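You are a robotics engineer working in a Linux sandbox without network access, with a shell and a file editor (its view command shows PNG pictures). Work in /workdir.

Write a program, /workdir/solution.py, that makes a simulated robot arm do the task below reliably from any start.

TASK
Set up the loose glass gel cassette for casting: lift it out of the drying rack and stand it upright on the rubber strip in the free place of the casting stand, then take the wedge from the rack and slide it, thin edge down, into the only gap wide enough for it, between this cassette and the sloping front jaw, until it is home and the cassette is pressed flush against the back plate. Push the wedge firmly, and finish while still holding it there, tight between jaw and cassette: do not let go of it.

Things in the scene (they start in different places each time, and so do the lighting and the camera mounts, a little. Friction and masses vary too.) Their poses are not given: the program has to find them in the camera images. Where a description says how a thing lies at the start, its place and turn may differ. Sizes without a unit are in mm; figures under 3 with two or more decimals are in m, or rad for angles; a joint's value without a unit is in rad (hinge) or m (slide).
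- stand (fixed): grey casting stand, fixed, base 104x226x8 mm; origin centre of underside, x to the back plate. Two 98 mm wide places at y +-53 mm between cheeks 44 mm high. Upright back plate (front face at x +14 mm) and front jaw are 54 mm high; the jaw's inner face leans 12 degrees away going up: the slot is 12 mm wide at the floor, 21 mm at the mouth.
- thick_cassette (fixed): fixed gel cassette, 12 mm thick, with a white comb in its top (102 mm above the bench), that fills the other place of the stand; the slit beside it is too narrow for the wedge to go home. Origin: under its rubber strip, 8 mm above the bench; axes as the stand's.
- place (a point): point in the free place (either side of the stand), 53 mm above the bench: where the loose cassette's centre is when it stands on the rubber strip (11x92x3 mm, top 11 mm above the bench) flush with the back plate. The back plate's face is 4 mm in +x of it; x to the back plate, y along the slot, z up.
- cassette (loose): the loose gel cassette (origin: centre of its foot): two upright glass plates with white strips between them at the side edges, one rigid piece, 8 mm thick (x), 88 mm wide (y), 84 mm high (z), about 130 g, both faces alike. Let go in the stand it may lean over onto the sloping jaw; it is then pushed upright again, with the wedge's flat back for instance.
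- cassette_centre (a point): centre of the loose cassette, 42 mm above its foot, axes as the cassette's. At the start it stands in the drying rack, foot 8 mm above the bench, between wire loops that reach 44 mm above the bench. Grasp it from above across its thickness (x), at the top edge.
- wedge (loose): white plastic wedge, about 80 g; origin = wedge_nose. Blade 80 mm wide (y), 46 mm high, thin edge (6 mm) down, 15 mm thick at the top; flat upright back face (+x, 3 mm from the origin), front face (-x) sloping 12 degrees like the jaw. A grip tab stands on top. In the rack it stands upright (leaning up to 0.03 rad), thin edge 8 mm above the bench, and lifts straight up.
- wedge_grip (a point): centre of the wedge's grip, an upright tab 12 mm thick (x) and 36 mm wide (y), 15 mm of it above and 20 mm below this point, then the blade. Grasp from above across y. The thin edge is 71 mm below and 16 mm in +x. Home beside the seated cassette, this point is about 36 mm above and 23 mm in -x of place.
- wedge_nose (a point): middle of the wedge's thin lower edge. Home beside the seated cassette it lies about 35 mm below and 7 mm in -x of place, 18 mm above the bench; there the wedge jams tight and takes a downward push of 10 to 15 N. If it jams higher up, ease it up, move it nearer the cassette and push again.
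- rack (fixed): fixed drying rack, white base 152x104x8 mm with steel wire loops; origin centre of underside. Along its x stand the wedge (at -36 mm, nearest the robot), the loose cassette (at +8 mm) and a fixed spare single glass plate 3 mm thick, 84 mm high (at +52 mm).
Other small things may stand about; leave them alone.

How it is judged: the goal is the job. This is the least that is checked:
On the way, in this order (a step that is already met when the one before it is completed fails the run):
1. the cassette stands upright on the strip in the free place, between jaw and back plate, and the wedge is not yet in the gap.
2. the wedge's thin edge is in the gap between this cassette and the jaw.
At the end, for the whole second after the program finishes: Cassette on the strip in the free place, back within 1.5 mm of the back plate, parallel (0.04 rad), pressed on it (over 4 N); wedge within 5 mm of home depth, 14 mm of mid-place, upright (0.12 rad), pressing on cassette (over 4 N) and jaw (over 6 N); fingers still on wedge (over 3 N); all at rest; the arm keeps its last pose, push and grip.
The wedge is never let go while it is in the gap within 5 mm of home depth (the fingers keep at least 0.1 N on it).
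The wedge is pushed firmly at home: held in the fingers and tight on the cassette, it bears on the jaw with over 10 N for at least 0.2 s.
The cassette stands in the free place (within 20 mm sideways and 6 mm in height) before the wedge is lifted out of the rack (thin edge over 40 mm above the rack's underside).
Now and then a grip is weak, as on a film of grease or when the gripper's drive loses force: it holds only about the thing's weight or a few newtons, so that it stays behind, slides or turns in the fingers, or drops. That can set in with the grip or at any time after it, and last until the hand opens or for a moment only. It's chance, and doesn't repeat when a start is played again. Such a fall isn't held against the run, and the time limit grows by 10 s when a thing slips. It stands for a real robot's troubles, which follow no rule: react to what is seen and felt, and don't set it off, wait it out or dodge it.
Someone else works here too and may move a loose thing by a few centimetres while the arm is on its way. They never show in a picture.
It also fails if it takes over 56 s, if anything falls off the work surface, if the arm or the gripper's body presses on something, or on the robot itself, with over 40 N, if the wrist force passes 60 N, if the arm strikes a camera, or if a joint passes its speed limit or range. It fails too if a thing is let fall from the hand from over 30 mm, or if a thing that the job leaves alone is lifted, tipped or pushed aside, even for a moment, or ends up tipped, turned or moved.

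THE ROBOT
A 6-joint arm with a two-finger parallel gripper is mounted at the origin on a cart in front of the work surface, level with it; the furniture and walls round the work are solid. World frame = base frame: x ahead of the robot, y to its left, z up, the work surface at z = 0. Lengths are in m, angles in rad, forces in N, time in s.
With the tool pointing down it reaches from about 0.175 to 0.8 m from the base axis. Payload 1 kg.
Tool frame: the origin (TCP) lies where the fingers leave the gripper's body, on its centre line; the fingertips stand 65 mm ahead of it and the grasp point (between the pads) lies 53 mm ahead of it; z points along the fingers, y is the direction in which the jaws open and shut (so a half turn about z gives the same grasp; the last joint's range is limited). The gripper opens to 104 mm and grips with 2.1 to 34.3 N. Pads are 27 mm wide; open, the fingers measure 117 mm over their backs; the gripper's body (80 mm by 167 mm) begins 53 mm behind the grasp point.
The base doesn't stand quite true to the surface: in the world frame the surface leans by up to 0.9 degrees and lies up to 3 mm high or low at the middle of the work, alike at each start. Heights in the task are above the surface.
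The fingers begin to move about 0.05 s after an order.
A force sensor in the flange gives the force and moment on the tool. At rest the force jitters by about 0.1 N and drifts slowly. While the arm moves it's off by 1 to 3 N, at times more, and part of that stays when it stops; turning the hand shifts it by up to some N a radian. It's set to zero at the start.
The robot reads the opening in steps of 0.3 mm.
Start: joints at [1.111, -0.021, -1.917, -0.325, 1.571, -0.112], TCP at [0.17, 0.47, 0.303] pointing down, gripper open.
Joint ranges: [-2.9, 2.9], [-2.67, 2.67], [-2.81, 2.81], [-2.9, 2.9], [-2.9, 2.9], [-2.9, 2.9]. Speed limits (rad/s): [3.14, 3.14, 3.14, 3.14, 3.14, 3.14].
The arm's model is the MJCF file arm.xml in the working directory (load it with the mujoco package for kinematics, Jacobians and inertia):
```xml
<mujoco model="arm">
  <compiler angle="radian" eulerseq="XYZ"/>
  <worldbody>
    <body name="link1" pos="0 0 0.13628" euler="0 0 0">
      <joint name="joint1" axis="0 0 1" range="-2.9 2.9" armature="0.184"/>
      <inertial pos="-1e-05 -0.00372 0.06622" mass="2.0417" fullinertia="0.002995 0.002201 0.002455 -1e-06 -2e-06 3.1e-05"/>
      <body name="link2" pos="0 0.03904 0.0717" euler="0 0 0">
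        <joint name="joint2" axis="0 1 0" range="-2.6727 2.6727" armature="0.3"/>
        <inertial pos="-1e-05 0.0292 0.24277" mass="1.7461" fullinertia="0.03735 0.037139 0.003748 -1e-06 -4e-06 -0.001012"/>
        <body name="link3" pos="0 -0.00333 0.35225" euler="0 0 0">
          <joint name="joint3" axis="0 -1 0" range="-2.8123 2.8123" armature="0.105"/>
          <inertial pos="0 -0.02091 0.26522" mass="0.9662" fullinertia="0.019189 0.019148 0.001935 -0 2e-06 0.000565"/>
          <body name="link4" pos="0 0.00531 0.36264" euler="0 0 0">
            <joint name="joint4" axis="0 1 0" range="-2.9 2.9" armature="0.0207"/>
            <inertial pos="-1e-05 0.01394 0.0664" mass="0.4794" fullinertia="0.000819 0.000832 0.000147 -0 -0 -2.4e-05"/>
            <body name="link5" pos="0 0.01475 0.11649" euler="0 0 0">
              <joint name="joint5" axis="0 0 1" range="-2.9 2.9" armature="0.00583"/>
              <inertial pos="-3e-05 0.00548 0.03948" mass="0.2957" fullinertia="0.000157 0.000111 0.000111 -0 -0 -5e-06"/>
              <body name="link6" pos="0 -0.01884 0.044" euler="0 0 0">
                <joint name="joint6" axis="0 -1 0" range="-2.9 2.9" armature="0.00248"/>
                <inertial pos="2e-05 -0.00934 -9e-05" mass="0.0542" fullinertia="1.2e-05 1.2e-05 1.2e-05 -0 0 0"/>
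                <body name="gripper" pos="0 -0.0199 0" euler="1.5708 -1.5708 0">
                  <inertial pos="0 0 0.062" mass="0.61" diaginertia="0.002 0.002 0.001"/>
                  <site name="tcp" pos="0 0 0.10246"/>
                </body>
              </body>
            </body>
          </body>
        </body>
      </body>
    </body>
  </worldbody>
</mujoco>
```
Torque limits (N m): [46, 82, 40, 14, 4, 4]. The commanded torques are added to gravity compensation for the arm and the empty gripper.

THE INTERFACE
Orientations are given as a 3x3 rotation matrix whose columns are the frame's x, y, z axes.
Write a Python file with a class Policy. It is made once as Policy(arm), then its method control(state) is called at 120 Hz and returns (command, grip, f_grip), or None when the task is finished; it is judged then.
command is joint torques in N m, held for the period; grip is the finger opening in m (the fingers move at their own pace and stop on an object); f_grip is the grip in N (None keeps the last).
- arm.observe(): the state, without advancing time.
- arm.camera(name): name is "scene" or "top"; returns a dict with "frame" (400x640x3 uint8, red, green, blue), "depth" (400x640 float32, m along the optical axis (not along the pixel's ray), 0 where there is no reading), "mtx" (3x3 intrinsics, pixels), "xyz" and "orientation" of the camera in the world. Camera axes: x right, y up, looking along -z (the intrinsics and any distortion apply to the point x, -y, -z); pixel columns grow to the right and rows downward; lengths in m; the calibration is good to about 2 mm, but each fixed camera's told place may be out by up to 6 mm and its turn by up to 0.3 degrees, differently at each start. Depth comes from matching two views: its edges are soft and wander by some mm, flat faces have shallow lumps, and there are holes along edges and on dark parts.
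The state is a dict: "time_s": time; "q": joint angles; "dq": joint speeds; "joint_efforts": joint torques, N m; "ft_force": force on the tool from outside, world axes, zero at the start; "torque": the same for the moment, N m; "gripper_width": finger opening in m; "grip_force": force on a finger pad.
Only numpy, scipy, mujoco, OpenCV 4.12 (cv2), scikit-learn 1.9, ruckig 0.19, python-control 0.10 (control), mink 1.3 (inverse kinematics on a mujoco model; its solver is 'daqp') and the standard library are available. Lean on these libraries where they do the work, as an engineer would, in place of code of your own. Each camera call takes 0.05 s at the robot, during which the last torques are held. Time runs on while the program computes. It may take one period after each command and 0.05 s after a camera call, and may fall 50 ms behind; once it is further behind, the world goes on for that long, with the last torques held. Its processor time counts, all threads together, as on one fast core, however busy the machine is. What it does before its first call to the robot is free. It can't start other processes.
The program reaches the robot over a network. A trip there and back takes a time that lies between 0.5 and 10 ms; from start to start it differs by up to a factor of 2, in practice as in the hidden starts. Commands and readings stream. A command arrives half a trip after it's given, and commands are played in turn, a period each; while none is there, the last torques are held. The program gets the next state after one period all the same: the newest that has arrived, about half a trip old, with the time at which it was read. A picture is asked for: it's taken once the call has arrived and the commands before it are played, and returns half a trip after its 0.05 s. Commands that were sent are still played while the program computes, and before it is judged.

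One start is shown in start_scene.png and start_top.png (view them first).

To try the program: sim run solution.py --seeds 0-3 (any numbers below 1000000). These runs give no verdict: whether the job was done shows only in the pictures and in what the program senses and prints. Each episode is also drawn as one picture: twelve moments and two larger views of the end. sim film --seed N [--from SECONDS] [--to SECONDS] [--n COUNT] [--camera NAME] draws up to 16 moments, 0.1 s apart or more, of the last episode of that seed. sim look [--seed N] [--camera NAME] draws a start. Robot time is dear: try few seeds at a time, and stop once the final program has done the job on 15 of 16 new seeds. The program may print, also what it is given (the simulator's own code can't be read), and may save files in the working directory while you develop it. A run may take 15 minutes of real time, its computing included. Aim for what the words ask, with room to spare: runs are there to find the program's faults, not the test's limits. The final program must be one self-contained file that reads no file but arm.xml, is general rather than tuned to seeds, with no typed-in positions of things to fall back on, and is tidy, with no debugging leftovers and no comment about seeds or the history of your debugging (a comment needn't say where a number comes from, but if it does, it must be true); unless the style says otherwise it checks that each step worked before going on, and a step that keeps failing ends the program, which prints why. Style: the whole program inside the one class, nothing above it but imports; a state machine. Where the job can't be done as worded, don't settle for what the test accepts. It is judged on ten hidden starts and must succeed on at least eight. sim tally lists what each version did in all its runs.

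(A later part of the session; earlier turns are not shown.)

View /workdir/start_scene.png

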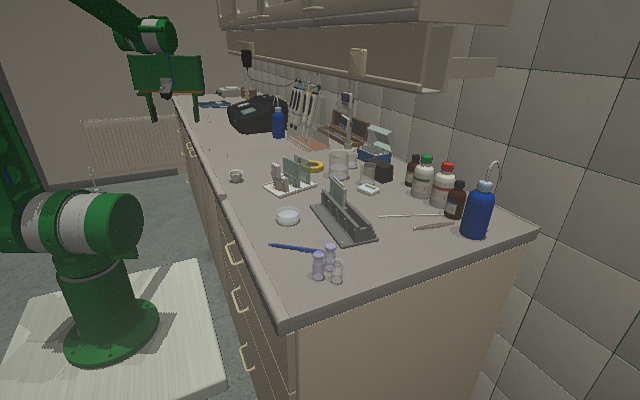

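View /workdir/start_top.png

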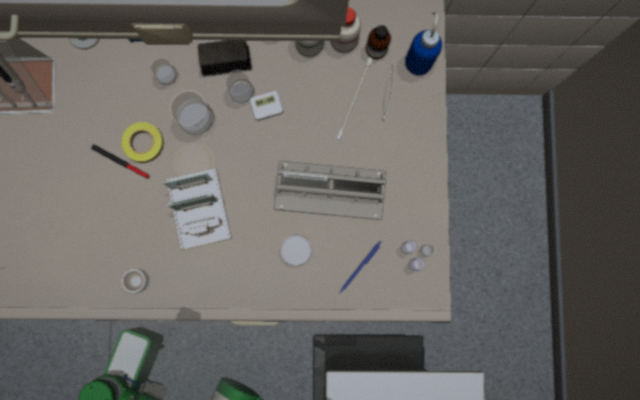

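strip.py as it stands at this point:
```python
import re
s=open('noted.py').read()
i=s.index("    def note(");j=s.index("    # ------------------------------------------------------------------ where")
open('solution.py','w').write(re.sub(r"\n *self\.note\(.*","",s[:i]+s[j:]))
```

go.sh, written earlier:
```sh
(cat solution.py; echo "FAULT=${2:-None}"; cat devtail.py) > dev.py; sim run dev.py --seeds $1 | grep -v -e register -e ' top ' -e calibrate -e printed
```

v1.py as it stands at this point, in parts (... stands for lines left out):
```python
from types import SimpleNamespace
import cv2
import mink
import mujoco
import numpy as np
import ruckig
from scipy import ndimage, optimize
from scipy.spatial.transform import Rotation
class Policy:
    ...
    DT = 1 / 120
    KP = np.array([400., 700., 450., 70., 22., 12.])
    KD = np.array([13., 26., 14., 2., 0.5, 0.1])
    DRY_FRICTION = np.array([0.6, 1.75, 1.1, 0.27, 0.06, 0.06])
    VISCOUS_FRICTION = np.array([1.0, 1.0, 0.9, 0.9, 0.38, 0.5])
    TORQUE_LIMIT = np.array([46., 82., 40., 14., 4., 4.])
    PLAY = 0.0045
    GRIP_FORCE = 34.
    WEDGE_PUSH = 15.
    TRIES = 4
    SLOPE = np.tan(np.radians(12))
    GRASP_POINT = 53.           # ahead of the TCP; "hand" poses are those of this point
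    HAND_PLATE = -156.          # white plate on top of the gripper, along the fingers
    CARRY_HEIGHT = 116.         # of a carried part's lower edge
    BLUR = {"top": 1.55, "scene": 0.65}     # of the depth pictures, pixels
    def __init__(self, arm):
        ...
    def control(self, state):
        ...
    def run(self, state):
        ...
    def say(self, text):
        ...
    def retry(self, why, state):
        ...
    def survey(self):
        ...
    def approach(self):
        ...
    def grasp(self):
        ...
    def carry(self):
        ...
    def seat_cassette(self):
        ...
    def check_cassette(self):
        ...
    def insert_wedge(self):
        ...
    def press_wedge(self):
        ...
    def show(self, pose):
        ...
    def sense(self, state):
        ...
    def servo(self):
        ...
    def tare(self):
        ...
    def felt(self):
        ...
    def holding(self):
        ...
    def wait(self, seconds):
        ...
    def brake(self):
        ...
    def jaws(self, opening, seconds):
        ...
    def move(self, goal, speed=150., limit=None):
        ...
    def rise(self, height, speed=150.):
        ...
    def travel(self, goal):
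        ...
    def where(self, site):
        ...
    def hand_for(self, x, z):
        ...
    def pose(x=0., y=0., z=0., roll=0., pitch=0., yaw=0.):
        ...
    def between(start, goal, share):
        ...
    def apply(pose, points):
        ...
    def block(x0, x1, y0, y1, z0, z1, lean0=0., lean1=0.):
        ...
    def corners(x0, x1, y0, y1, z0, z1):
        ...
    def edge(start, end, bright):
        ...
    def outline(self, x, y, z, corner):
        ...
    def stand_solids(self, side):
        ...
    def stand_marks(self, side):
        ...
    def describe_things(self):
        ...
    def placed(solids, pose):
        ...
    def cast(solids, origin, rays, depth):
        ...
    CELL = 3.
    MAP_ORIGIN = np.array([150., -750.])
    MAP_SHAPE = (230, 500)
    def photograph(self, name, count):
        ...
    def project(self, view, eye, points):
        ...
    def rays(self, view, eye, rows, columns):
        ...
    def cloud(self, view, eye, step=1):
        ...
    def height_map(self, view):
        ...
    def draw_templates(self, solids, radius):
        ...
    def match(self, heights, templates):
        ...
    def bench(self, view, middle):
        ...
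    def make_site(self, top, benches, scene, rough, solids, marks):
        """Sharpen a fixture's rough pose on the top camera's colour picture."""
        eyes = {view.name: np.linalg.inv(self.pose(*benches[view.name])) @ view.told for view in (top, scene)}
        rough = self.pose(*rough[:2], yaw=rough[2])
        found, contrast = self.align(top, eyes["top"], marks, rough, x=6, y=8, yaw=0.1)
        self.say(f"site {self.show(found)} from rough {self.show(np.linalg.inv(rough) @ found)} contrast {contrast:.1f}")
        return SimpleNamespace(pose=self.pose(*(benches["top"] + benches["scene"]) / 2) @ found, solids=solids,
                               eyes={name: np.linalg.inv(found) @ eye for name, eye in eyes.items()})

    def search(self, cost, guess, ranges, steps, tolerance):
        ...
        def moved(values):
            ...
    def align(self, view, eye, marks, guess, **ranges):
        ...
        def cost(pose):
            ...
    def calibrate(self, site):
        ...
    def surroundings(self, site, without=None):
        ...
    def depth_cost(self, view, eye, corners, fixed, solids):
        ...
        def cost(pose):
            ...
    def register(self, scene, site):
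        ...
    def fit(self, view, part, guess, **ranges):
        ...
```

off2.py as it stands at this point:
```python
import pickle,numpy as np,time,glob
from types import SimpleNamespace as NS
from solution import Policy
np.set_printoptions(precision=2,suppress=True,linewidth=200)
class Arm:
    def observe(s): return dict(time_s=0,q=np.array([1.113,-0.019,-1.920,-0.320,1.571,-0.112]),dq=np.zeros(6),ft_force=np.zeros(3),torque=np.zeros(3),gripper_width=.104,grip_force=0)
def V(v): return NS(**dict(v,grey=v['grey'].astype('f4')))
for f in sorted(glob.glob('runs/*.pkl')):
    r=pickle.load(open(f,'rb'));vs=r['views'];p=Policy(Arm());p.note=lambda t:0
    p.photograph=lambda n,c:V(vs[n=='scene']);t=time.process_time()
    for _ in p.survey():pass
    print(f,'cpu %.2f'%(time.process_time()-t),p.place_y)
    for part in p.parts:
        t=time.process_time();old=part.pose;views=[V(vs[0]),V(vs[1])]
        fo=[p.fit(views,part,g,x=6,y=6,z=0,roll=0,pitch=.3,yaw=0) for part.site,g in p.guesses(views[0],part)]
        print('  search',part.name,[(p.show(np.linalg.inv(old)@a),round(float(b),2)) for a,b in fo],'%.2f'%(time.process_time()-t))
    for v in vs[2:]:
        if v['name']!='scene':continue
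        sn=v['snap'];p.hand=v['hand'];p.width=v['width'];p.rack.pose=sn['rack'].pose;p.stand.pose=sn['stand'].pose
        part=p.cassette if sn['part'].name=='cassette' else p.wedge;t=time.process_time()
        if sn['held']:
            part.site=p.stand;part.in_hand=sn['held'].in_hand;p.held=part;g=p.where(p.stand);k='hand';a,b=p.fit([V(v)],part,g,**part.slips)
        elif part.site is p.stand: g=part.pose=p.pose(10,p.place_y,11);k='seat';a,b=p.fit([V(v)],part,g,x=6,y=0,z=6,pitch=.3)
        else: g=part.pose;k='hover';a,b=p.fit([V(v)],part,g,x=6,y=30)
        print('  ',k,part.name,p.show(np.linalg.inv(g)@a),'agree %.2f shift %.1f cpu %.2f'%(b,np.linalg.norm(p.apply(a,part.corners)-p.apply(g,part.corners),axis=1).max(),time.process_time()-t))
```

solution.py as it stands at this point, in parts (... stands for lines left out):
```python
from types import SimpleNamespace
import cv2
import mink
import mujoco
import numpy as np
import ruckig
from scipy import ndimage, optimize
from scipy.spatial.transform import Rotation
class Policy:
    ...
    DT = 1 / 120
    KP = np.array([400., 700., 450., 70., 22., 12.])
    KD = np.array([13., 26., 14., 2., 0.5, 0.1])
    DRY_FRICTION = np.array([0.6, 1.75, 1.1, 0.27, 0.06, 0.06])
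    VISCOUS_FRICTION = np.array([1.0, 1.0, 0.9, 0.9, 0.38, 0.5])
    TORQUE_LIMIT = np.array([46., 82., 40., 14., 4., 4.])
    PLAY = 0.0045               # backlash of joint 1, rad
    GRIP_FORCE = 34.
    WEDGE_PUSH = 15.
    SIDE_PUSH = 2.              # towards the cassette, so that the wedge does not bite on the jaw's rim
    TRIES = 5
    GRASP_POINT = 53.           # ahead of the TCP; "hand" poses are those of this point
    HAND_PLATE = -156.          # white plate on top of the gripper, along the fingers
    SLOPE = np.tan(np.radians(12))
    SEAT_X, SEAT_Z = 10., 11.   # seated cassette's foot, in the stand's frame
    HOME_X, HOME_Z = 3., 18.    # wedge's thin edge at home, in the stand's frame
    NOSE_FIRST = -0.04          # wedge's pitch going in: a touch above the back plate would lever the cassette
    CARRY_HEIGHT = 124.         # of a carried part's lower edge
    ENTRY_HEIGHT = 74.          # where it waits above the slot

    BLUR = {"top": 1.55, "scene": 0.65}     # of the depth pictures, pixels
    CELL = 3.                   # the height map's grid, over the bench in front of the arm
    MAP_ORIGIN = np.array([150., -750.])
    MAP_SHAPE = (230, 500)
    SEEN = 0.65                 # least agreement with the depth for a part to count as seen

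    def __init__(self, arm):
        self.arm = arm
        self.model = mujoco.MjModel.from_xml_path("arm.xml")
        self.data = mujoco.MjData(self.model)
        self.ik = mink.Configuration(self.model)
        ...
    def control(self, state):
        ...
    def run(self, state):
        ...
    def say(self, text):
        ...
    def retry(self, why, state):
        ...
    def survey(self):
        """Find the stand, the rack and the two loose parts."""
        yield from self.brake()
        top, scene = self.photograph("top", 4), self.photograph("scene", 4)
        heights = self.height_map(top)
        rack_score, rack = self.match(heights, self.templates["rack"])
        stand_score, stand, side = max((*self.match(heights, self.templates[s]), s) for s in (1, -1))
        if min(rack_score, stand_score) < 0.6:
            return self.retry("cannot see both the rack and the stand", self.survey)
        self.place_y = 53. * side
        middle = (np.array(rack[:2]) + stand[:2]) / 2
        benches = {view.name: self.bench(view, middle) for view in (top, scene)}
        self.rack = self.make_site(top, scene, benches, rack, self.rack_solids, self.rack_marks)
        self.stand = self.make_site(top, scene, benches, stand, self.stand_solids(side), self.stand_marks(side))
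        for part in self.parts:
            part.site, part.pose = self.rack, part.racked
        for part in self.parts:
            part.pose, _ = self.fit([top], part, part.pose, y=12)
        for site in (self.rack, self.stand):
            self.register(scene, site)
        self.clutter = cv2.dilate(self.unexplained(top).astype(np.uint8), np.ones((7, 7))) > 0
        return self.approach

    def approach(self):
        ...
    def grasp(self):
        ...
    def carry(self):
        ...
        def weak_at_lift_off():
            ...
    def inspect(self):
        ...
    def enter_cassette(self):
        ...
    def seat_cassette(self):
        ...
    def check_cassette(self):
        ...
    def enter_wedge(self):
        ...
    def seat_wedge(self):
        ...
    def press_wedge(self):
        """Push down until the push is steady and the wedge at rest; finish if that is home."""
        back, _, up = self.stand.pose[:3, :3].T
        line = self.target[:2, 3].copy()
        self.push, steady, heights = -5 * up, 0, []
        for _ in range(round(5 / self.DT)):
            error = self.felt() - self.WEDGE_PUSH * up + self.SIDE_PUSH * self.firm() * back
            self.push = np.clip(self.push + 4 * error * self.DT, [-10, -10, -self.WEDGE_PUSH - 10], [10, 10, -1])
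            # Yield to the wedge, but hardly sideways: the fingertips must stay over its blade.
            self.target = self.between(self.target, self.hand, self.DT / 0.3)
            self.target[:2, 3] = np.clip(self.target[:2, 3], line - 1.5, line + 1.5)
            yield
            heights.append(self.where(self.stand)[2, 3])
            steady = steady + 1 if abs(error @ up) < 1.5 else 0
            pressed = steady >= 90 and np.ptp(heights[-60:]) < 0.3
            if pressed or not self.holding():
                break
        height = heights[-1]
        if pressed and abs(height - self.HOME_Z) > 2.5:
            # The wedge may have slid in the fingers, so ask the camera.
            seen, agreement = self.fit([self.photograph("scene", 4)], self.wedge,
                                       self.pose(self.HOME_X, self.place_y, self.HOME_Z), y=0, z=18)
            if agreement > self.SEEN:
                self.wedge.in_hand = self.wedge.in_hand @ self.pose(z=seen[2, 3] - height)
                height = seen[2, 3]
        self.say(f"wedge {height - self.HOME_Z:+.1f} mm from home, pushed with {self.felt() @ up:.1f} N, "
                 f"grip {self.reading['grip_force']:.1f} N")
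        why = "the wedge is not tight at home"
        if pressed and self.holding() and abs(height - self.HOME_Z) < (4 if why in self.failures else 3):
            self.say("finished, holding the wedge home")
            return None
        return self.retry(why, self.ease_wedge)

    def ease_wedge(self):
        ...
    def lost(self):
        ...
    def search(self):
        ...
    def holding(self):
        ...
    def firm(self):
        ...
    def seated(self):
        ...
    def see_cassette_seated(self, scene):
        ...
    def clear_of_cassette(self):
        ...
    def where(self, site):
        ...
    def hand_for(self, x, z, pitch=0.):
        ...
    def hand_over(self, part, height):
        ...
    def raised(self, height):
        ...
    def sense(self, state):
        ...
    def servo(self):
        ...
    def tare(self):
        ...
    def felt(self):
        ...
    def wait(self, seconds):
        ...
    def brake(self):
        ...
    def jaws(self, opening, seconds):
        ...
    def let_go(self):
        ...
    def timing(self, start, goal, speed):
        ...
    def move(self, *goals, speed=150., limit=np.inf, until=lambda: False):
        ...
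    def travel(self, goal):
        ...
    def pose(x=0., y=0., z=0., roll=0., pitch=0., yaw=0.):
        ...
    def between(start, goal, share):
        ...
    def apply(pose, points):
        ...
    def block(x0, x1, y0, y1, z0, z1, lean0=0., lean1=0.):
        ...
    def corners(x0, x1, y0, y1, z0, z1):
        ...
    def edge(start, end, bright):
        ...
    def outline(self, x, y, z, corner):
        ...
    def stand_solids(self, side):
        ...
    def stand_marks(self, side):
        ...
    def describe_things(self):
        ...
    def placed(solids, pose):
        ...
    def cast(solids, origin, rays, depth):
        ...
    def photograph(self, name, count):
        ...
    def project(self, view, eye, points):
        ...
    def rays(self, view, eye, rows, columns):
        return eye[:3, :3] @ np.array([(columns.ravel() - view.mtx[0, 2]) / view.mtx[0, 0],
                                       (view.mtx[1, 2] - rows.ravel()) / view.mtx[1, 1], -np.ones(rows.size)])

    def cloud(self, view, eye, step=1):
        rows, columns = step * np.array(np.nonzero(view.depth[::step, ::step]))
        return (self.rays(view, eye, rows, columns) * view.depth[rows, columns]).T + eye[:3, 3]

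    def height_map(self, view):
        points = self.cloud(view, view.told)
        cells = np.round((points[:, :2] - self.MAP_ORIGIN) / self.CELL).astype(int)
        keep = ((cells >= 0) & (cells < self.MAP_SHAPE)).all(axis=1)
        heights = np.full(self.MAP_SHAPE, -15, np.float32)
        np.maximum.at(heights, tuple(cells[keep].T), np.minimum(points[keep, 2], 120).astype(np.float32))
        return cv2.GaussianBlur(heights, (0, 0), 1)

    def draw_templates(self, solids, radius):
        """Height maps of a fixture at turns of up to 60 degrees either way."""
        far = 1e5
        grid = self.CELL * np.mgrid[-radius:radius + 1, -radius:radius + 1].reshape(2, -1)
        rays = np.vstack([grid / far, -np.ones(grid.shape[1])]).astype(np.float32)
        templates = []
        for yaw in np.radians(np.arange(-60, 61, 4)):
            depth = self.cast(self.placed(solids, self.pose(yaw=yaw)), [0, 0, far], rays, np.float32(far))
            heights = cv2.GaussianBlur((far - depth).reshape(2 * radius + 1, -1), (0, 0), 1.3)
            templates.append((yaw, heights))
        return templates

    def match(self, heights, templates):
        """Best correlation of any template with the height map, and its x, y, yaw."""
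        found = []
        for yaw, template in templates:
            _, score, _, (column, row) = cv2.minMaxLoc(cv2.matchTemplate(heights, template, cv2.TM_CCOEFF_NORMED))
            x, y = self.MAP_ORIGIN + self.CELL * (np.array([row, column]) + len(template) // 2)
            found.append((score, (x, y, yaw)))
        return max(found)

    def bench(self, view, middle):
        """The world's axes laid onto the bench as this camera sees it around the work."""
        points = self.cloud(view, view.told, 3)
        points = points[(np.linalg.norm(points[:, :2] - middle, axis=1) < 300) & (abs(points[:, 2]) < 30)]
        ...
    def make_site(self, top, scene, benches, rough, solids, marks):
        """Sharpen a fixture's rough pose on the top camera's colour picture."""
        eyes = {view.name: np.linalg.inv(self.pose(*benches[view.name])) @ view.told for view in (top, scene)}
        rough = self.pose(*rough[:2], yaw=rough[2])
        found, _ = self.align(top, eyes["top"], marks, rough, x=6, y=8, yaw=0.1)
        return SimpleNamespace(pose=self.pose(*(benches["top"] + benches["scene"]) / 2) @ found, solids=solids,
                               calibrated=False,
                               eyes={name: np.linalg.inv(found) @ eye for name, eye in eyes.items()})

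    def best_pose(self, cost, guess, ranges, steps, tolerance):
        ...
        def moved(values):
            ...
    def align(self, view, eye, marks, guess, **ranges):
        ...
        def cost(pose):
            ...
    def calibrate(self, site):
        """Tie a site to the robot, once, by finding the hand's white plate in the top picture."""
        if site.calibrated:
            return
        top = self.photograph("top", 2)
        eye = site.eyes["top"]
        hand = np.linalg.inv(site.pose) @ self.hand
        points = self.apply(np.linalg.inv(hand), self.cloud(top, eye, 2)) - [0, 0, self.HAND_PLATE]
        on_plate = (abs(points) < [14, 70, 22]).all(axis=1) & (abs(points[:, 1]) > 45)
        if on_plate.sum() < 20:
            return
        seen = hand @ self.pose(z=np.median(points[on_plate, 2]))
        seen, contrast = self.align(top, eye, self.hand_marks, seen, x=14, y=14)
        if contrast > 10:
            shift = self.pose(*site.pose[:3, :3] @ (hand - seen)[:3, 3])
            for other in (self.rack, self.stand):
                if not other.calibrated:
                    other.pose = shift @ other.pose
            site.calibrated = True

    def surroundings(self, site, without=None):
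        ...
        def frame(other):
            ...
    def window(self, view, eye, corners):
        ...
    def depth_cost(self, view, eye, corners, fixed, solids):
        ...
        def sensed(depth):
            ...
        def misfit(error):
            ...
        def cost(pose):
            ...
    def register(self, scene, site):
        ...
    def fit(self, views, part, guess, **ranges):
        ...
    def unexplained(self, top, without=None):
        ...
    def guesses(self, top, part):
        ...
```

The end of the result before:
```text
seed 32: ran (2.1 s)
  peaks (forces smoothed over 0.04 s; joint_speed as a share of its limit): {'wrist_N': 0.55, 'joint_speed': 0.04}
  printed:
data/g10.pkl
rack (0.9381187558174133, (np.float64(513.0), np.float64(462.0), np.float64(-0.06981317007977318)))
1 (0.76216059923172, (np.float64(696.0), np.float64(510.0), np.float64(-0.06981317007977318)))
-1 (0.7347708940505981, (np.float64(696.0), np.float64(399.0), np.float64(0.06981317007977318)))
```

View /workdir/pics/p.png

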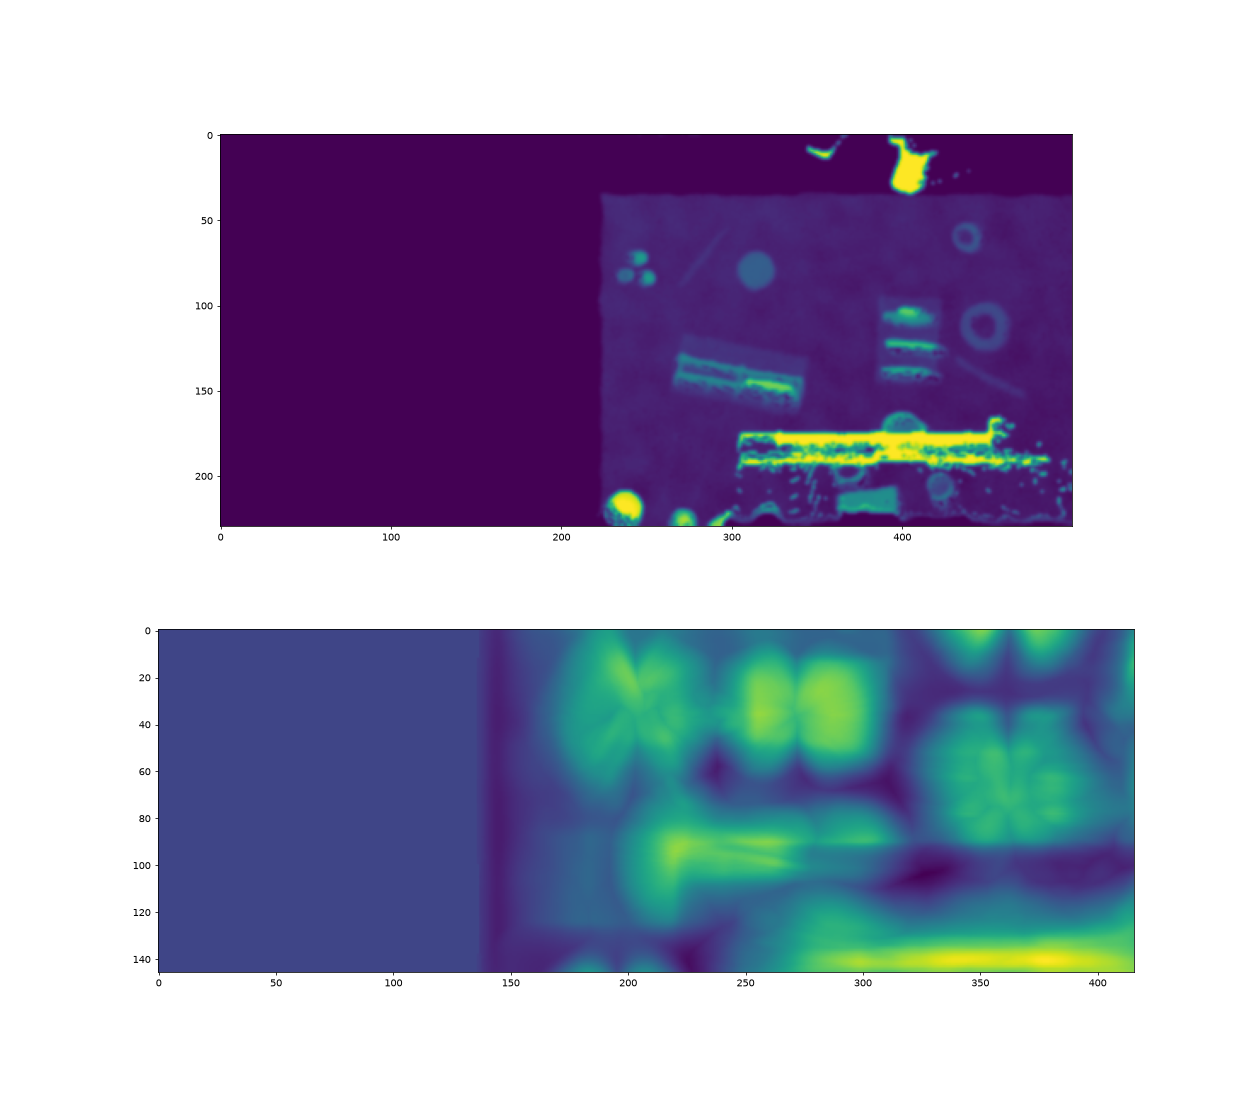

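```bash
cd /workdir; python - <<'E'
s=open('noted.py').read()
def rep(a,b):
    global s
    assert s.count(a)==1,a
    s=s.replace(a,b)
def sub(a,b,new):
    global s
    i=s.index(a);j=s.index(b,i);s=s[:i]+new+s[j:]
sub("    def height_map","    def draw_templates",'''    def height_map(self, view):
        """Heights above the bench on a grid, without the arm and the furniture overhead."""
        points = self.cloud(view, view.told)
        points[:, 2] -= np.median(points[abs(points[:, 2]) < 30, 2])
        cells = np.round((points[:, :2] - self.MAP_ORIGIN) / self.CELL).astype(int)
        keep = ((cells >= 0) & (cells < self.MAP_SHAPE)).all(axis=1) & (points[:, 2] < 115)
        heights = np.zeros(self.MAP_SHAPE, np.float32)
        np.maximum.at(heights, tuple(cells[keep].T), points[keep, 2].astype(np.float32))
        return cv2.GaussianBlur(heights, (0, 0), 1)

''')
rep('"""Height maps of a fixture at turns','"""Height maps and footprints of a fixture at turns')
rep("templates.append((yaw, heights))","templates.append((yaw, heights, (heights > 0.5).astype(np.float32)))")
sub("    def match","            x, y = self.MAP",'''    def match(self, heights, templates):
        """Best score of any template on the height map (1 perfect, 0 as bare bench), and its x, y, yaw."""
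        found = []
        for yaw, template, footprint in templates:
            errors = cv2.matchTemplate(heights, template, cv2.TM_SQDIFF, mask=footprint)
            least, _, (column, row), _ = cv2.minMaxLoc(errors)
            score = 1 - least / np.sum(template ** 2)
''')
rep("min(rack_score, stand_score) < 0.6","min(rack_score, stand_score) < 0.8")
rep("        found, _ = self.align(top","        found, contrast = self.align(top")
rep("calibrated=False,","contrast=contrast, calibrated=False,")
rep("""        for part in self.parts:
            part.site, part.pose = self.rack""","""        if min(self.rack.contrast, self.stand.contrast) < self.LEAST_CONTRAST:
            return self.retry("the colour picture does not confirm the rack and the stand", self.survey)
        for part in self.parts:
            part.site, part.pose = self.rack""")
rep("if contrast > 10:","if contrast > self.LEAST_CONTRAST:")
rep("    SEEN = 0.65","    LEAST_CONTRAST = 10.        # grey levels across picture marks for them to count as found\n    SEEN = 0.65")
open('noted.py','w').write(s)
E
python strip.py; cat > off4.py <<'E'
exec(open('off2.py').read().split('for f in sorted')[0])
import cv2
p0=Policy(Arm());sets=[]
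for f in sorted(glob.glob('runs/*.pkl')):
    r=pickle.load(open(f,'rb'));sets.append((f,V(r['views'][0]),V(r['views'][1])))
o=pickle.load(open('data/g10.pkl','rb'));p0.arm.camera=lambda n:o[n=='scene'];sets.append(('s32',p0.photograph('top',1),p0.photograph('scene',1)))
for f,top,sc in sets:
    p=p0;p.photograph=lambda n,c:top if n=='top' else sc;p.failures={};t=time.process_time()
    for _ in p.survey():pass
    t=time.process_time()-t;h=p.height_map(top);out=[]
    for ks,site in((['rack'],p.rack),([1,-1],p.stand)):
        R=sorted(p.match(h,p.templates[k]) for k in ks);s,(x,y,a)=R[-1];h2=h.copy();c=(np.array([x,y])-p.MAP_ORIGIN)/3;cv2.circle(h2,(int(c[1]),int(c[0])),40 if len(ks)>1 else 30,0,-1)
        d=np.linalg.inv(p.pose(x,y,yaw=a))@site.pose
        out.append('%.2f (other side %.2f, elsewhere %.2f) c%.0f d %s %.2f'%(s,R[0][0],max(p.match(h2,p.templates[k])[0] for k in ks),site.contrast,d[:2,3].round(0),d[1,0]))
    print(f[5:16],' | '.join(out),'%.2fs'%t)
E
OMP_NUM_THREADS=1 OPENBLAS_NUM_THREADS=1 python off4.py
```

```text
318.7_209.0 0.89 (other side 0.89, elsewhere 0.55) c34 d [-1.  1.] -0.03 | 0.93 (other side 0.75, elsewhere 0.52) c29 d [-1.  1.] 0.02 0.93s
323.3_197.4 0.85 (other side 0.85, elsewhere 0.55) c36 d [-1. -0.] 0.00 | 0.93 (other side 0.71, elsewhere 0.53) c32 d [-2.  1.] 0.00 0.92s
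323.5_218.0 0.94 (other side 0.94, elsewhere 0.54) c30 d [-1. -2.] 0.01 | 0.93 (other side 0.70, elsewhere 0.51) c43 d [-1. -2.] -0.02 0.91s
323.7_206.4 0.91 (other side 0.91, elsewhere 0.54) c31 d [1. 3.] 0.02 | 0.92 (other side 0.73, elsewhere 0.53) c45 d [-0.  2.] 0.05 0.90s
325.9_214.5 0.84 (other side 0.84, elsewhere 0.53) c36 d [-2.  1.] -0.02 | 0.92 (other side 0.70, elsewhere 0.51) c42 d [-1.  2.] -0.05 0.92s
326.3_204.5 0.89 (other side 0.89, elsewhere 0.55) c23 d [-2. -1.] 0.02 | 0.93 (other side 0.75, elsewhere 0.52) c40 d [-1.  1.] -0.01 0.89s
326.4_204.5 0.91 (other side 0.91, elsewhere 0.55) c27 d [-0.  3.] -0.03 | 0.93 (other side 0.72, elsewhere 0.48) c36 d [-0.  0.] -0.01 0.92s
327.6_215.7 0.91 (other side 0.91, elsewhere 0.54) c24 d [-1.  2.] 0.00 | 0.92 (other side 0.73, elsewhere 0.52) c42 d [-4.  1.] 0.04 0.91s
328.4_204.9 0.86 (other side 0.86, elsewhere 0.56) c34 d [-2. -4.] 0.04 | 0.93 (other side 0.70, elsewhere 0.52) c39 d [-1. -1.] 0.03 1.00s
328.8_209.4 0.87 (other side 0.87, elsewhere 0.52) c20 d [-0. -2.] -0.02 | 0.94 (other side 0.73, elsewhere 0.52) c38 d [-0.  2.] -0.02 0.93s
329.6_207.6 0.86 (other side 0.86, elsewhere 0.53) c32 d [-2.  5.] -0.02 | 0.93 (other side 0.71, elsewhere 0.53) c36 d [-1.  1.] 0.01 1.01s
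331.3_187.0 0.90 (other side 0.90, elsewhere 0.54) c30 d [0. 3.] 0.06 | 0.94 (other side 0.71, elsewhere 0.55) c32 d [-0.  4.] -0.00 0.97s
332.2_193.5 0.87 (other side 0.87, elsewhere 0.56) c16 d [1. 0.] -0.07 | 0.95 (other side 0.70, elsewhere 0.54) c34 d [-0.  1.] -0.02 0.98s
333.4_201.6 0.92 (other side 0.92, elsewhere 0.54) c31 d [-1.  0.] -0.02 | 0.94 (other side 0.71, elsewhere 0.52) c46 d [-2.  2.] -0.01 1.00s
333.8_200.2 0.91 (other side 0.91, elsewhere 0.55) c33 d [-0.  1.] -0.03 | 0.93 (other side 0.71, elsewhere 0.54) c38 d [-1.  0.] -0.01 0.98s
334.2_220.9 0.90 (other side 0.90, elsewhere 0.51) c22 d [ 0. -3.] 0.06 | 0.93 (other side 0.67, elsewhere 0.51) c24 d [-2. -2.] 0.01 1.00s
335.7_210.1 0.92 (other side 0.92, elsewhere 0.53) c31 d [ 1. -2.] 0.02 | 0.93 (other side 0.67, elsewhere 0.62) c28 d [-2.  0.] 0.01 1.01s
336.6_190.6 0.92 (other side 0.92, elsewhere 0.55) c18 d [-1. -0.] -0.00 | 0.92 (other side 0.71, elsewhere 0.53) c29 d [-1.  0.] -0.02 1.01s
338.0_186.8 0.91 (other side 0.91, elsewhere 0.52) c21 d [-3.  2.] -0.04 | 0.93 (other side 0.69, elsewhere 0.61) c42 d [-2.  4.] -0.03 0.99s
338.5_203.5 0.86 (other side 0.86, elsewhere 0.55) c46 d [-1. -4.] 0.06 | 0.94 (other side 0.71, elsewhere 0.57) c32 d [-2.  0.] -0.00 0.99s
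340.8_206.6 0.90 (other side 0.90, elsewhere 0.54) c29 d [-1.  0.] -0.03 | 0.92 (other side 0.69, elsewhere 0.52) c32 d [-2.  0.] 0.01 0.98s
341.5_205.7 0.88 (other side 0.88, elsewhere 0.52) c37 d [-1.  4.] 0.06 | 0.93 (other side 0.68, elsewhere 0.53) c30 d [-3. -2.] 0.03 1.00s
345.2_186.6 0.88 (other side 0.88, elsewhere 0.53) c34 d [-0. -2.] 0.00 | 0.93 (other side 0.71, elsewhere 0.50) c42 d [-1.  1.] 0.02 1.02s
347.5_199.8 0.87 (other side 0.87, elsewhere 0.53) c27 d [-2.  4.] 0.01 | 0.94 (other side 0.74, elsewhere 0.50) c20 d [-0. -0.] -0.02 0.98s
349.3_217.1 0.87 (other side 0.87, elsewhere 0.54) c26 d [-2.  1.] -0.03 | 0.92 (other side 0.69, elsewhere 0.54) c29 d [-0. -0.] 0.00 1.01s
350.8_209.4 0.89 (other side 0.89, elsewhere 0.54) c17 d [-2. -3.] -0.01 | 0.93 (other side 0.70, elsewhere 0.55) c32 d [-2.  2.] 0.01 1.01s
351.4_198.7 0.87 (other side 0.87, elsewhere 0.55) c25 d [0. 3.] 0.02 | 0.93 (other side 0.71, elsewhere 0.50) c26 d [-2. -1.] -0.02 0.98s
352.0_203.9 0.90 (other side 0.90, elsewhere 0.55) c40 d [-2. -3.] -0.02 | 0.92 (other side 0.69, elsewhere 0.55) c39 d [-1.  1.] -0.00 0.99s
352.0_210.7 0.92 (other side 0.92, elsewhere 0.53) c27 d [0. 2.] 0.05 | 0.95 (other side 0.72, elsewhere 0.54) c29 d [-1. -1.] 0.01 0.98s
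352.3_221.5 0.88 (other side 0.88, elsewhere 0.55) c46 d [-1. -4.] 0.00 | 0.92 (other side 0.74, elsewhere 0.49) c36 d [-2.  2.] 0.03 0.98s
352.5_195.2 0.87 (other side 0.87, elsewhere 0.53) c44 d [ 0. -2.] 0.09 | 0.93 (other side 0.70, elsewhere 0.50) c38 d [-0.  2.] -0.01 0.96s
353.3_219.6 0.86 (other side 0.86, elsewhere 0.55) c27 d [-2.  0.] 0.02 | 0.92 (other side 0.71, elsewhere 0.52) c34 d [0. 3.] 0.01 0.94s
353.7_203.0 0.90 (other side 0.90, elsewhere 0.56) c44 d [0. 1.] 0.01 | 0.91 (other side 0.69, elsewhere 0.54) c34 d [-1. -2.] -0.03 0.95s
354.2_208.9 0.87 (other side 0.87, elsewhere 0.53) c22 d [-3.  2.] 0.07 | 0.93 (other side 0.71, elsewhere 0.52) c38 d [-3. -1.] -0.04 0.96s
354.8_201.9 0.88 (other side 0.88, elsewhere 0.52) c25 d [-1. -1.] -0.01 | 0.93 (other side 0.67, elsewhere 0.53) c43 d [ 1. -2.] 0.04 0.98s
358.8_216.0 0.87 (other side 0.87, elsewhere 0.52) c32 d [-2.  5.] 0.00 | 0.93 (other side 0.71, elsewhere 0.53) c24 d [0. 0.] 0.01 0.98s
 0.88 (other side 0.88, elsewhere 0.57) c15 d [ 1. -0.] -0.07 | 0.92 (other side 0.69, elsewhere 0.55) c34 d [-0. -0.] -0.05 1.01s
```

```bash
cd /workdir; sed -i 's/stand_score) < 0.8/stand_score) < 0.72/; s/LEAST_CONTRAST = 10\.        #/LEAST_CONTRAST = 7.         #/; s/x=6, y=8, yaw=0.1)/x=6, y=8, yaw=0.14)/' noted.py; python strip.py
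f(){ sh go.sh $1 "$2" | sed -n '1,2p;/wedge scene/,$p' | grep -v -e drawn -e '1 run'; }
f 32 "('turn','x','x',0,-0.04)"; f 33 "('weak','wedge','inspect',0.0,0)"; f 34 "('tip','x','x',0,0)"
```

```text
seed 32: ran (25.42 s, 1.2 s of it while the program computed)
  peaks (forces smoothed over 0.04 s; joint_speed as a share of its limit): {'wrist_N': 17.77, 'joint_speed': 0.68}
     14.9 s     . wedge scene [-0.29 -1.12 -0.  ] 0.83
     15.9 s  grasp
     16.6 s  carry
     17.1 s  ** grip 24.2 width 35.9
     18.7 s  inspect
     19.1 s     . in hand [ 1.18  0.   -0.22] [-0.    0.02 -0.  ] 0.91
     19.1 s  enter_wedge
     21.4 s  seat_wedge
     22.5 s  ** grip 34.0 width 35.7
     22.6 s     . face 3.0 down [  6.  -53.   17.1] [-0.   -0.01 -0.  ]
     22.6 s  press_wedge
     24.1 s     . press [  6.59  -1.85 -19.56] [-1.43  0.92 14.74] [  6.  -53.1  17.1] [-0.   -0.01 -0.  ]
     24.1 s  wedge -0.9 mm from home, pushed with 14.7 N, grip 34.0 N
     24.1 s  finished, holding the wedge home
seed 33: ran (25.52 s, 1.35 s of it while the program computed)
  peaks (forces smoothed over 0.04 s; joint_speed as a share of its limit): {'wrist_N': 16.7, 'joint_speed': 0.65}
     14.9 s     . wedge scene [-0.05 -0.63  0.  ] 0.88
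     15.9 s  grasp
     16.7 s  carry
     18.7 s  inspect
     18.7 s  ** FAULT ('weak', 'wedge', 'inspect', 0.0, 0)
     18.7 s  ** grip 2.1 width 35.9
     19.1 s     . in hand [ 1.16 -0.   -2.24] [ 0. -0.  0.] 0.96
     19.1 s  enter_wedge
     21.4 s  seat_wedge
     22.7 s     . face 3.0 down [  5.9 -53.3  15. ] [-0.   -0.01  0.  ]
     22.7 s  press_wedge
     24.0 s     . press [  1.44  -1.05 -17.91] [ 0.14 -0.14 14.77] [  3.4 -53.3  12.1] [-0. -0.  0.]
     24.2 s     . seen [  3.  -53.4  17.7] [0. 0. 0.] 0.95
     24.2 s  wedge -0.3 mm from home, pushed with 14.8 N, grip 7.6 N
     24.2 s  finished, holding the wedge home
seed 34: ran (27.99 s, 1.35 s of it while the program computed)
  peaks (forces smoothed over 0.04 s; joint_speed as a share of its limit): {'wrist_N': 16.54, 'joint_speed': 0.65}
     16.7 s     . wedge scene [-0.28  0.04  0.  ] 0.92
     17.7 s  grasp
     18.5 s  carry
     20.3 s  inspect
     20.7 s     . in hand [ 0.3  -0.    0.12] [-0.    0.01  0.  ] 0.90
     20.7 s  enter_wedge
     23.6 s  seat_wedge
     25.3 s     . face 3.2 down [ 3.8 52.6 19.2] [ 0. -0. -0.]
     25.3 s  press_wedge
     26.7 s     . press [  5.58  -0.22 -17.21] [-1.73  0.12 15.05] [ 3.8 52.5 19.1] [ 0. -0. -0.]
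     26.7 s  wedge +1.1 mm from home, pushed with 15.0 N, grip 34.0 N
     26.7 s  finished, holding the wedge home
```

```bash
cd /workdir; python - <<'E'
s=open('noted.py').read()
i=s.index("        height = heights[-1]");j=s.index('        why = "the wedge is not tight')
s=s[:i]+'''        # The wedge may have slid in the fingers; where camera and arm disagree, the camera is right.
        seen, agreement = self.fit([self.photograph("scene", 5)], self.wedge,
                                   self.pose(self.HOME_X, self.place_y, self.HOME_Z), y=0, z=18)
        by_arm, by_camera = heights[-1] - self.HOME_Z, seen[2, 3] - self.HOME_Z
        above_home = by_arm
        if agreement > self.SEEN:
            above_home = by_camera if abs(by_camera - by_arm) > 3 else (by_arm + by_camera) / 2
            self.wedge.in_hand = self.wedge.in_hand @ self.pose(z=above_home - by_arm)
        self.say(f"wedge above home by {by_arm:.1f} mm (arm), {by_camera:.1f} mm (camera); "
                 f"push {self.felt() @ up:.1f} N, grip {self.reading['grip_force']:.1f} N")
'''+s[j:]
s=s.replace("abs(height - self.HOME_Z) < (4","abs(above_home) < (4").replace("where camera and arm disagree, the camera is right.","where camera and arm disagree, go by the camera.")
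open('noted.py','w').write(s)
E
python strip.py; awk 'length>120' solution.py; sim run solution.py --seeds 3000-3007 > f1.txt; grep -v -E -e 's  [a-z_]*$' -e printed -e drawn f1.txt
```

```text
seed 3000: ran (25.62 s, 1.32 s of it while the program computed)
  peaks (forces smoothed over 0.04 s; joint_speed as a share of its limit): {'wrist_N': 16.88, 'joint_speed': 0.63}
     18.8 s  the wedge sits 3 mm and 0.09 rad off in the fingers
     24.3 s  wedge above home by -0.0 mm (arm), 0.7 mm (camera); push 15.0 N, grip 34.0 N
     24.3 s  finished, holding the wedge home
seed 3001: ran (26.41 s, 1.31 s of it while the program computed)
  peaks (forces smoothed over 0.04 s; joint_speed as a share of its limit): {'wrist_N': 18.33, 'joint_speed': 0.62}
      5.8 s  weak grip on the cassette
     25.1 s  wedge above home by 0.4 mm (arm), 1.0 mm (camera); push 14.8 N, grip 34.0 N
     25.1 s  finished, holding the wedge home
seed 3002: ran (29.44 s, 1.36 s of it while the program computed)
  peaks (forces smoothed over 0.04 s; joint_speed as a share of its limit): {'wrist_N': 17.69, 'joint_speed': 0.6}
      7.6 s  the cassette sits 7 mm and 0.01 rad off in the fingers
     17.6 s  the wedge did not come out cleanly
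     28.1 s  wedge above home by -0.3 mm (arm), 0.0 mm (camera); push 15.0 N, grip 34.0 N
     28.1 s  finished, holding the wedge home
seed 3003: ran (25.58 s, 1.27 s of it while the program computed)
  peaks (forces smoothed over 0.04 s; joint_speed as a share of its limit): {'wrist_N': 18.56, 'joint_speed': 0.58}
     24.3 s  wedge above home by 0.6 mm (arm), 2.3 mm (camera); push 15.0 N, grip 34.0 N
     24.3 s  finished, holding the wedge home
seed 3004: ran (25.42 s, 1.26 s of it while the program computed)
  peaks (forces smoothed over 0.04 s; joint_speed as a share of its limit): {'wrist_N': 14.33, 'joint_speed': 0.64}
     24.1 s  wedge above home by 2.2 mm (arm), 1.7 mm (camera); push 14.8 N, grip 34.0 N
     24.1 s  finished, holding the wedge home
seed 3005: ran (25.57 s, 1.18 s of it while the program computed)
  peaks (forces smoothed over 0.04 s; joint_speed as a share of its limit): {'wrist_N': 18.63, 'joint_speed': 0.62}
     24.3 s  wedge above home by 0.3 mm (arm), 0.1 mm (camera); push 14.7 N, grip 34.0 N
     24.3 s  finished, holding the wedge home
seed 3006: ran (30.38 s, 1.27 s of it while the program computed)
  peaks (forces smoothed over 0.04 s; joint_speed as a share of its limit): {'wrist_N': 18.79, 'joint_speed': 0.62}
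      5.5 s  weak grip on the cassette
     18.6 s  the wedge did not come out cleanly
     29.1 s  wedge above home by 0.7 mm (arm), 0.8 mm (camera); push 14.8 N, grip 34.0 N
     29.1 s  finished, holding the wedge home
seed 3007: ran (25.4 s, 1.23 s of it while the program computed)
  peaks (forces smoothed over 0.04 s; joint_speed as a share of its limit): {'wrist_N': 17.99, 'joint_speed': 0.65}
     24.1 s  wedge above home by 1.4 mm (arm), 2.5 mm (camera); push 14.7 N, grip 34.0 N
     24.1 s  finished, holding the wedge home
8 run
```

```bash
cd /workdir; sim run solution.py --seeds 3008-3015 > f2.txt; grep -v -E -e 's  [a-z_]*$' -e printed -e drawn f2.txt; sim tally | tail -1; python -c "
import cv2,numpy as np,glob
ims=[cv2.resize(cv2.imread(glob.glob(f'pics/film_*_{k}.png')[0])[675:][170:320,810:1030],None,fx=2.2,fy=2.2,interpolation=cv2.INTER_CUBIC) for k in range(3000,3016)]
cv2.imwrite('pics/z.png',np.vstack([np.hstack(ims[i:i+4]) for i in range(0,16,4)]))"
```

View /workdir/pics/z.png

```text
seed 3008: ran (26.23 s, 1.39 s of it while the program computed)
  peaks (forces smoothed over 0.04 s; joint_speed as a share of its limit): {'wrist_N': 18.25, 'joint_speed': 0.69}
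     24.9 s  wedge above home by 0.9 mm (arm), 0.8 mm (camera); push 14.8 N, grip 34.0 N
     24.9 s  finished, holding the wedge home
seed 3009: ran (26.64 s, 1.31 s of it while the program computed)
  peaks (forces smoothed over 0.04 s; joint_speed as a share of its limit): {'wrist_N': 17.98, 'joint_speed': 0.68}
     16.8 s  weak grip on the wedge
     25.3 s  wedge above home by -0.2 mm (arm), 1.5 mm (camera); push 15.2 N, grip 34.0 N
     25.3 s  finished, holding the wedge home
seed 3010: ran (26.02 s, 1.35 s of it while the program computed)
  peaks (forces smoothed over 0.04 s; joint_speed as a share of its limit): {'wrist_N': 18.24, 'joint_speed': 0.67}
     24.7 s  wedge above home by 1.5 mm (arm), 1.4 mm (camera); push 15.0 N, grip 34.0 N
     24.7 s  finished, holding the wedge home
seed 3011: ran (26.23 s, 1.31 s of it while the program computed)
  peaks (forces smoothed over 0.04 s; joint_speed as a share of its limit): {'wrist_N': 18.29, 'joint_speed': 0.71}
     24.9 s  wedge above home by -0.1 mm (arm), 1.4 mm (camera); push 14.9 N, grip 34.0 N
     24.9 s  finished, holding the wedge home
seed 3012: ran (25.88 s, 1.32 s of it while the program computed)
  peaks (forces smoothed over 0.04 s; joint_speed as a share of its limit): {'wrist_N': 17.42, 'joint_speed': 0.69}
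     24.6 s  wedge above home by -0.4 mm (arm), 0.1 mm (camera); push 15.1 N, grip 34.0 N
     24.6 s  finished, holding the wedge home
seed 3013: ran (26.16 s, 1.32 s of it while the program computed)
  peaks (forces smoothed over 0.04 s; joint_speed as a share of its limit): {'wrist_N': 17.64, 'joint_speed': 0.67}
     24.9 s  wedge above home by -0.5 mm (arm), 0.7 mm (camera); push 14.9 N, grip 34.0 N
     24.9 s  finished, holding the wedge home
seed 3014: ran (26.2 s, 1.32 s of it while the program computed)
  peaks (forces smoothed over 0.04 s; joint_speed as a share of its limit): {'wrist_N': 16.67, 'joint_speed': 0.72}
     24.9 s  wedge above home by -1.4 mm (arm), -0.6 mm (camera); push 14.9 N, grip 34.0 N
     24.9 s  finished, holding the wedge home
seed 3015: ran (25.89 s, 1.33 s of it while the program computed)
  peaks (forces smoothed over 0.04 s; joint_speed as a share of its limit): {'wrist_N': 17.6, 'joint_speed': 0.73}
     24.6 s  wedge above home by -0.9 mm (arm), -0.2 mm (camera); push 14.6 N, grip 34.0 N
     24.6 s  finished, holding the wedge home
8 run
version 35, solution.py as it stands: 16 runs, on seeds 3000-3015; peak wrist force 19 N, highest fall 0 mm, largest shift of a thing to be left alone 0 mm
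```

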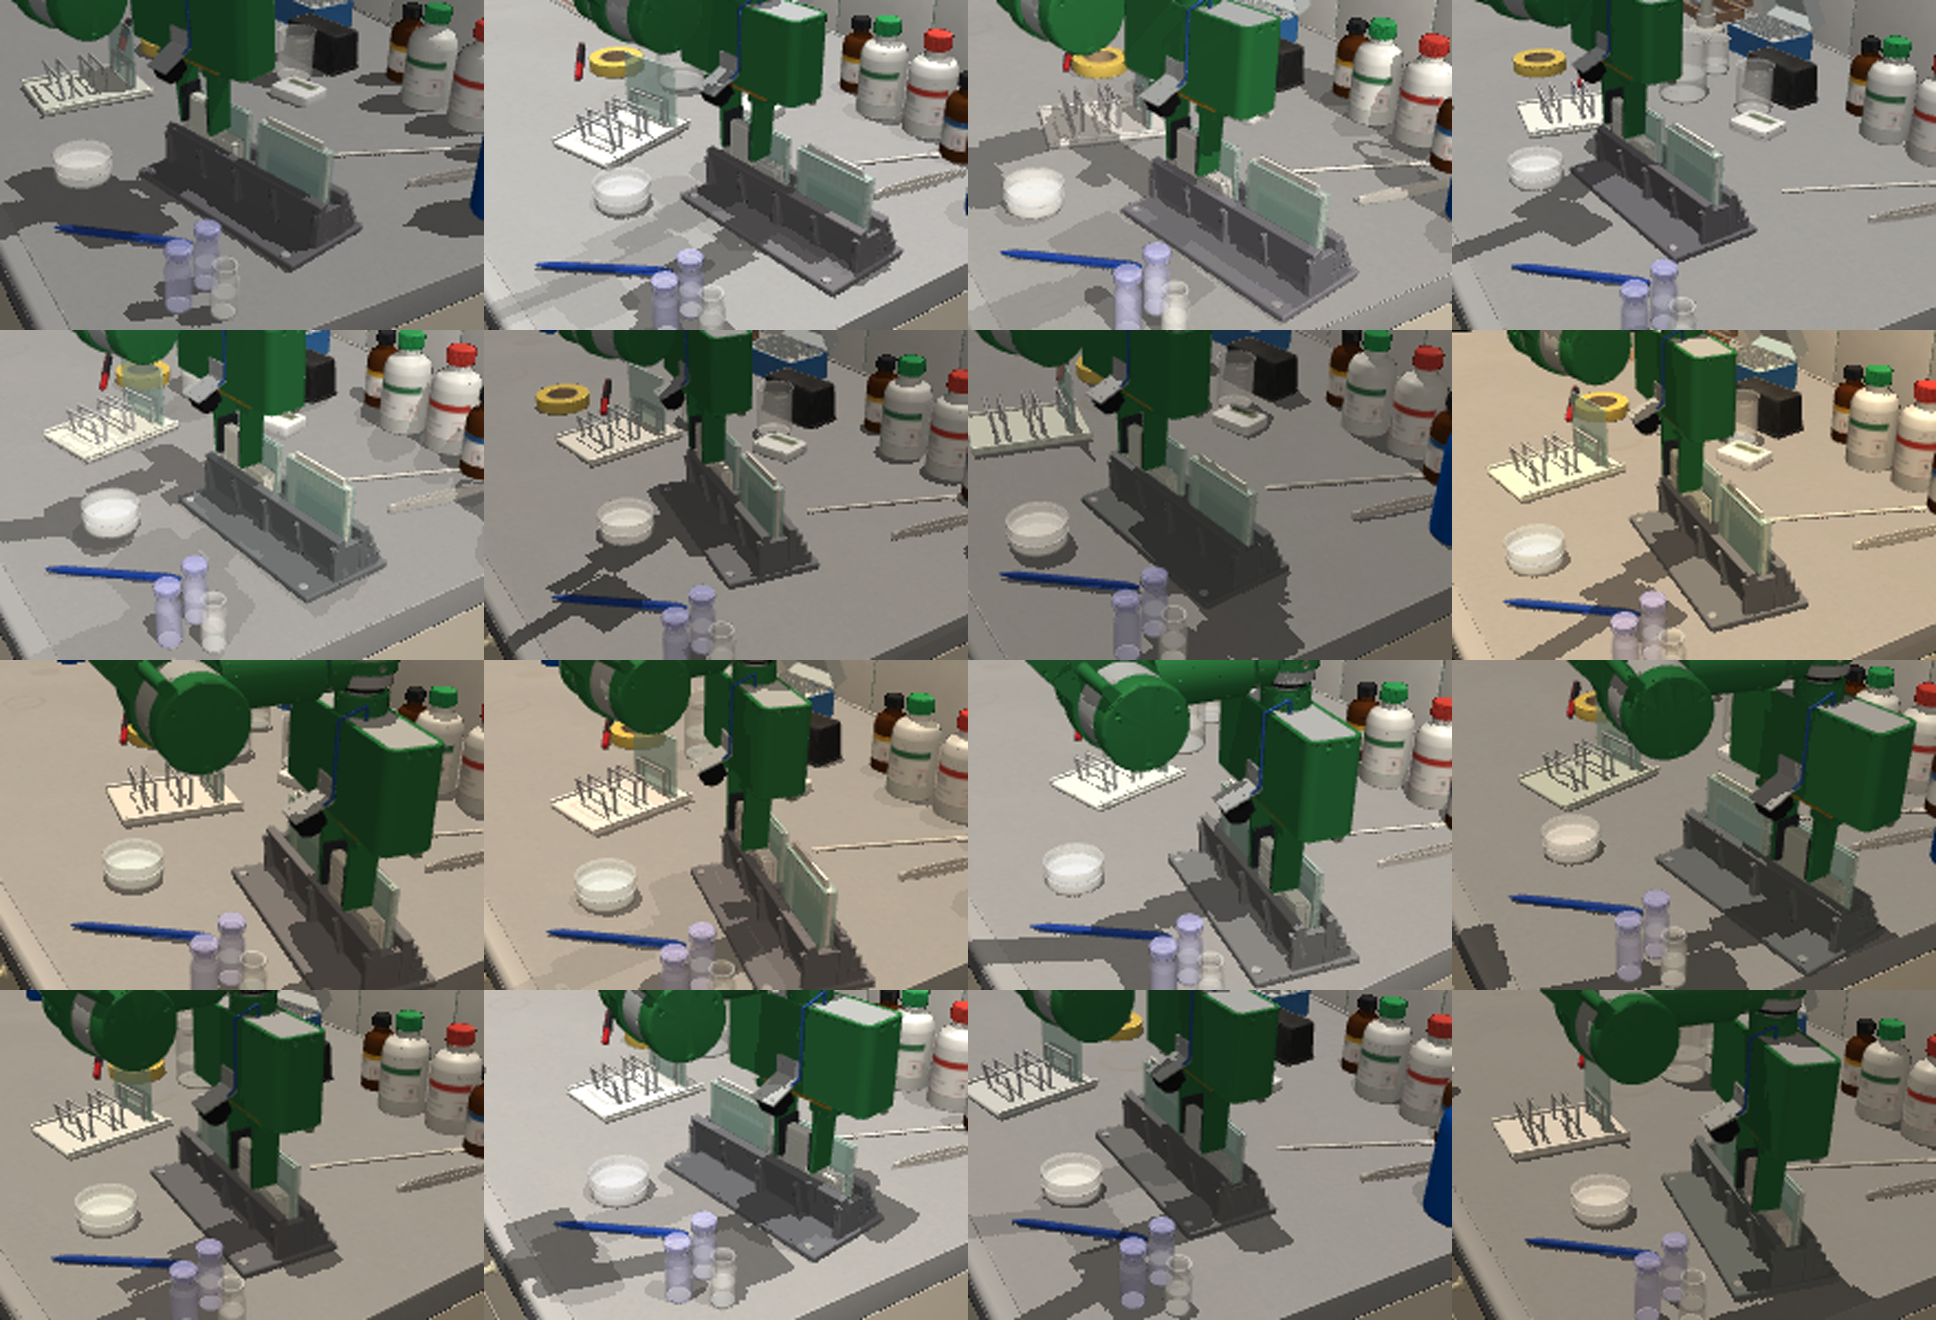

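```bash
cd /workdir; mkdir -p dev; mv $(ls *.py *.sh *.txt | grep -v '^solution.py$') data runs dev/; grep -n -i -E "seed|debug|note\(|open\(|pickle|FAULT" solution.py; grep -n -E "^[^ ]" solution.py; grep -n "#" solution.py | grep -v -- '-----'; wc -l solution.py; ls
```

```text
1:from types import SimpleNamespace
3:import cv2
4:import mink
5:import mujoco
6:import numpy as np
7:import ruckig
8:from scipy import ndimage, optimize
9:from scipy.spatial.transform import Rotation
12:class Policy:
26:    PLAY = 0.0045               # backlash of joint 1, rad
29:    SIDE_PUSH = 2.              # towards the cassette, so that the wedge does not bite on the jaw's rim
32:    GRASP_POINT = 53.           # ahead of the TCP; "hand" poses are those of this point
33:    HAND_PLATE = -156.          # white plate on top of the gripper, along the fingers
35:    SEAT_X, SEAT_Z = 10., 11.   # seated cassette's foot, in the stand's frame
36:    HOME_X, HOME_Z = 3., 18.    # wedge's thin edge at home, in the stand's frame
37:    NOSE_FIRST = -0.04          # wedge's pitch going in: a touch above the back plate would lever the cassette
38:    CARRY_HEIGHT = 124.         # of a carried part's lower edge
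39:    ENTRY_HEIGHT = 74.          # where it waits above the slot
41:    BLUR = {"top": 1.55, "scene": 0.65}     # of the depth pictures, pixels
42:    CELL = 3.                   # the height map's grid, over the bench in front of the arm
45:    LEAST_CONTRAST = 7.         # grey levels across picture marks for them to count as found
46:    SEEN = 0.65                 # least agreement with the depth for a part to count as seen
58:        self.force = np.zeros(3)            # smoothed wrist force
63:        self.lookout = self.hand.copy()     # the start pose leaves the work in plain view
66:        self.push = np.zeros(3)             # force the hand is to exert on top of its servo
158:        # The pads centre the part between them; along them it stays where it stood.
212:        else:       # this small, it may as well be the camera's error
229:        count = self.failures.get(why, 0)      # look again first, then try either side in turn
287:        if self.firm():     # in a weak grip the wedge would only turn
309:            # Yield to the wedge, but hardly sideways: the fingertips must stay over its blade.
318:        # The wedge may have slid in the fingers; where camera and arm disagree, go by the camera.
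367:        if part.site is self.rack:      # between its own loops, only its y is in doubt
443:        # Joint 1 hunts across its play if steered on the link's angle, so follow its motor's.
595:        # slips: how far it can move between the pads; doubt: how far the camera may misjudge its turn
851 solution.py
arm.xml
dev
pics
solution.py
start_scene.png
start_top.png
```

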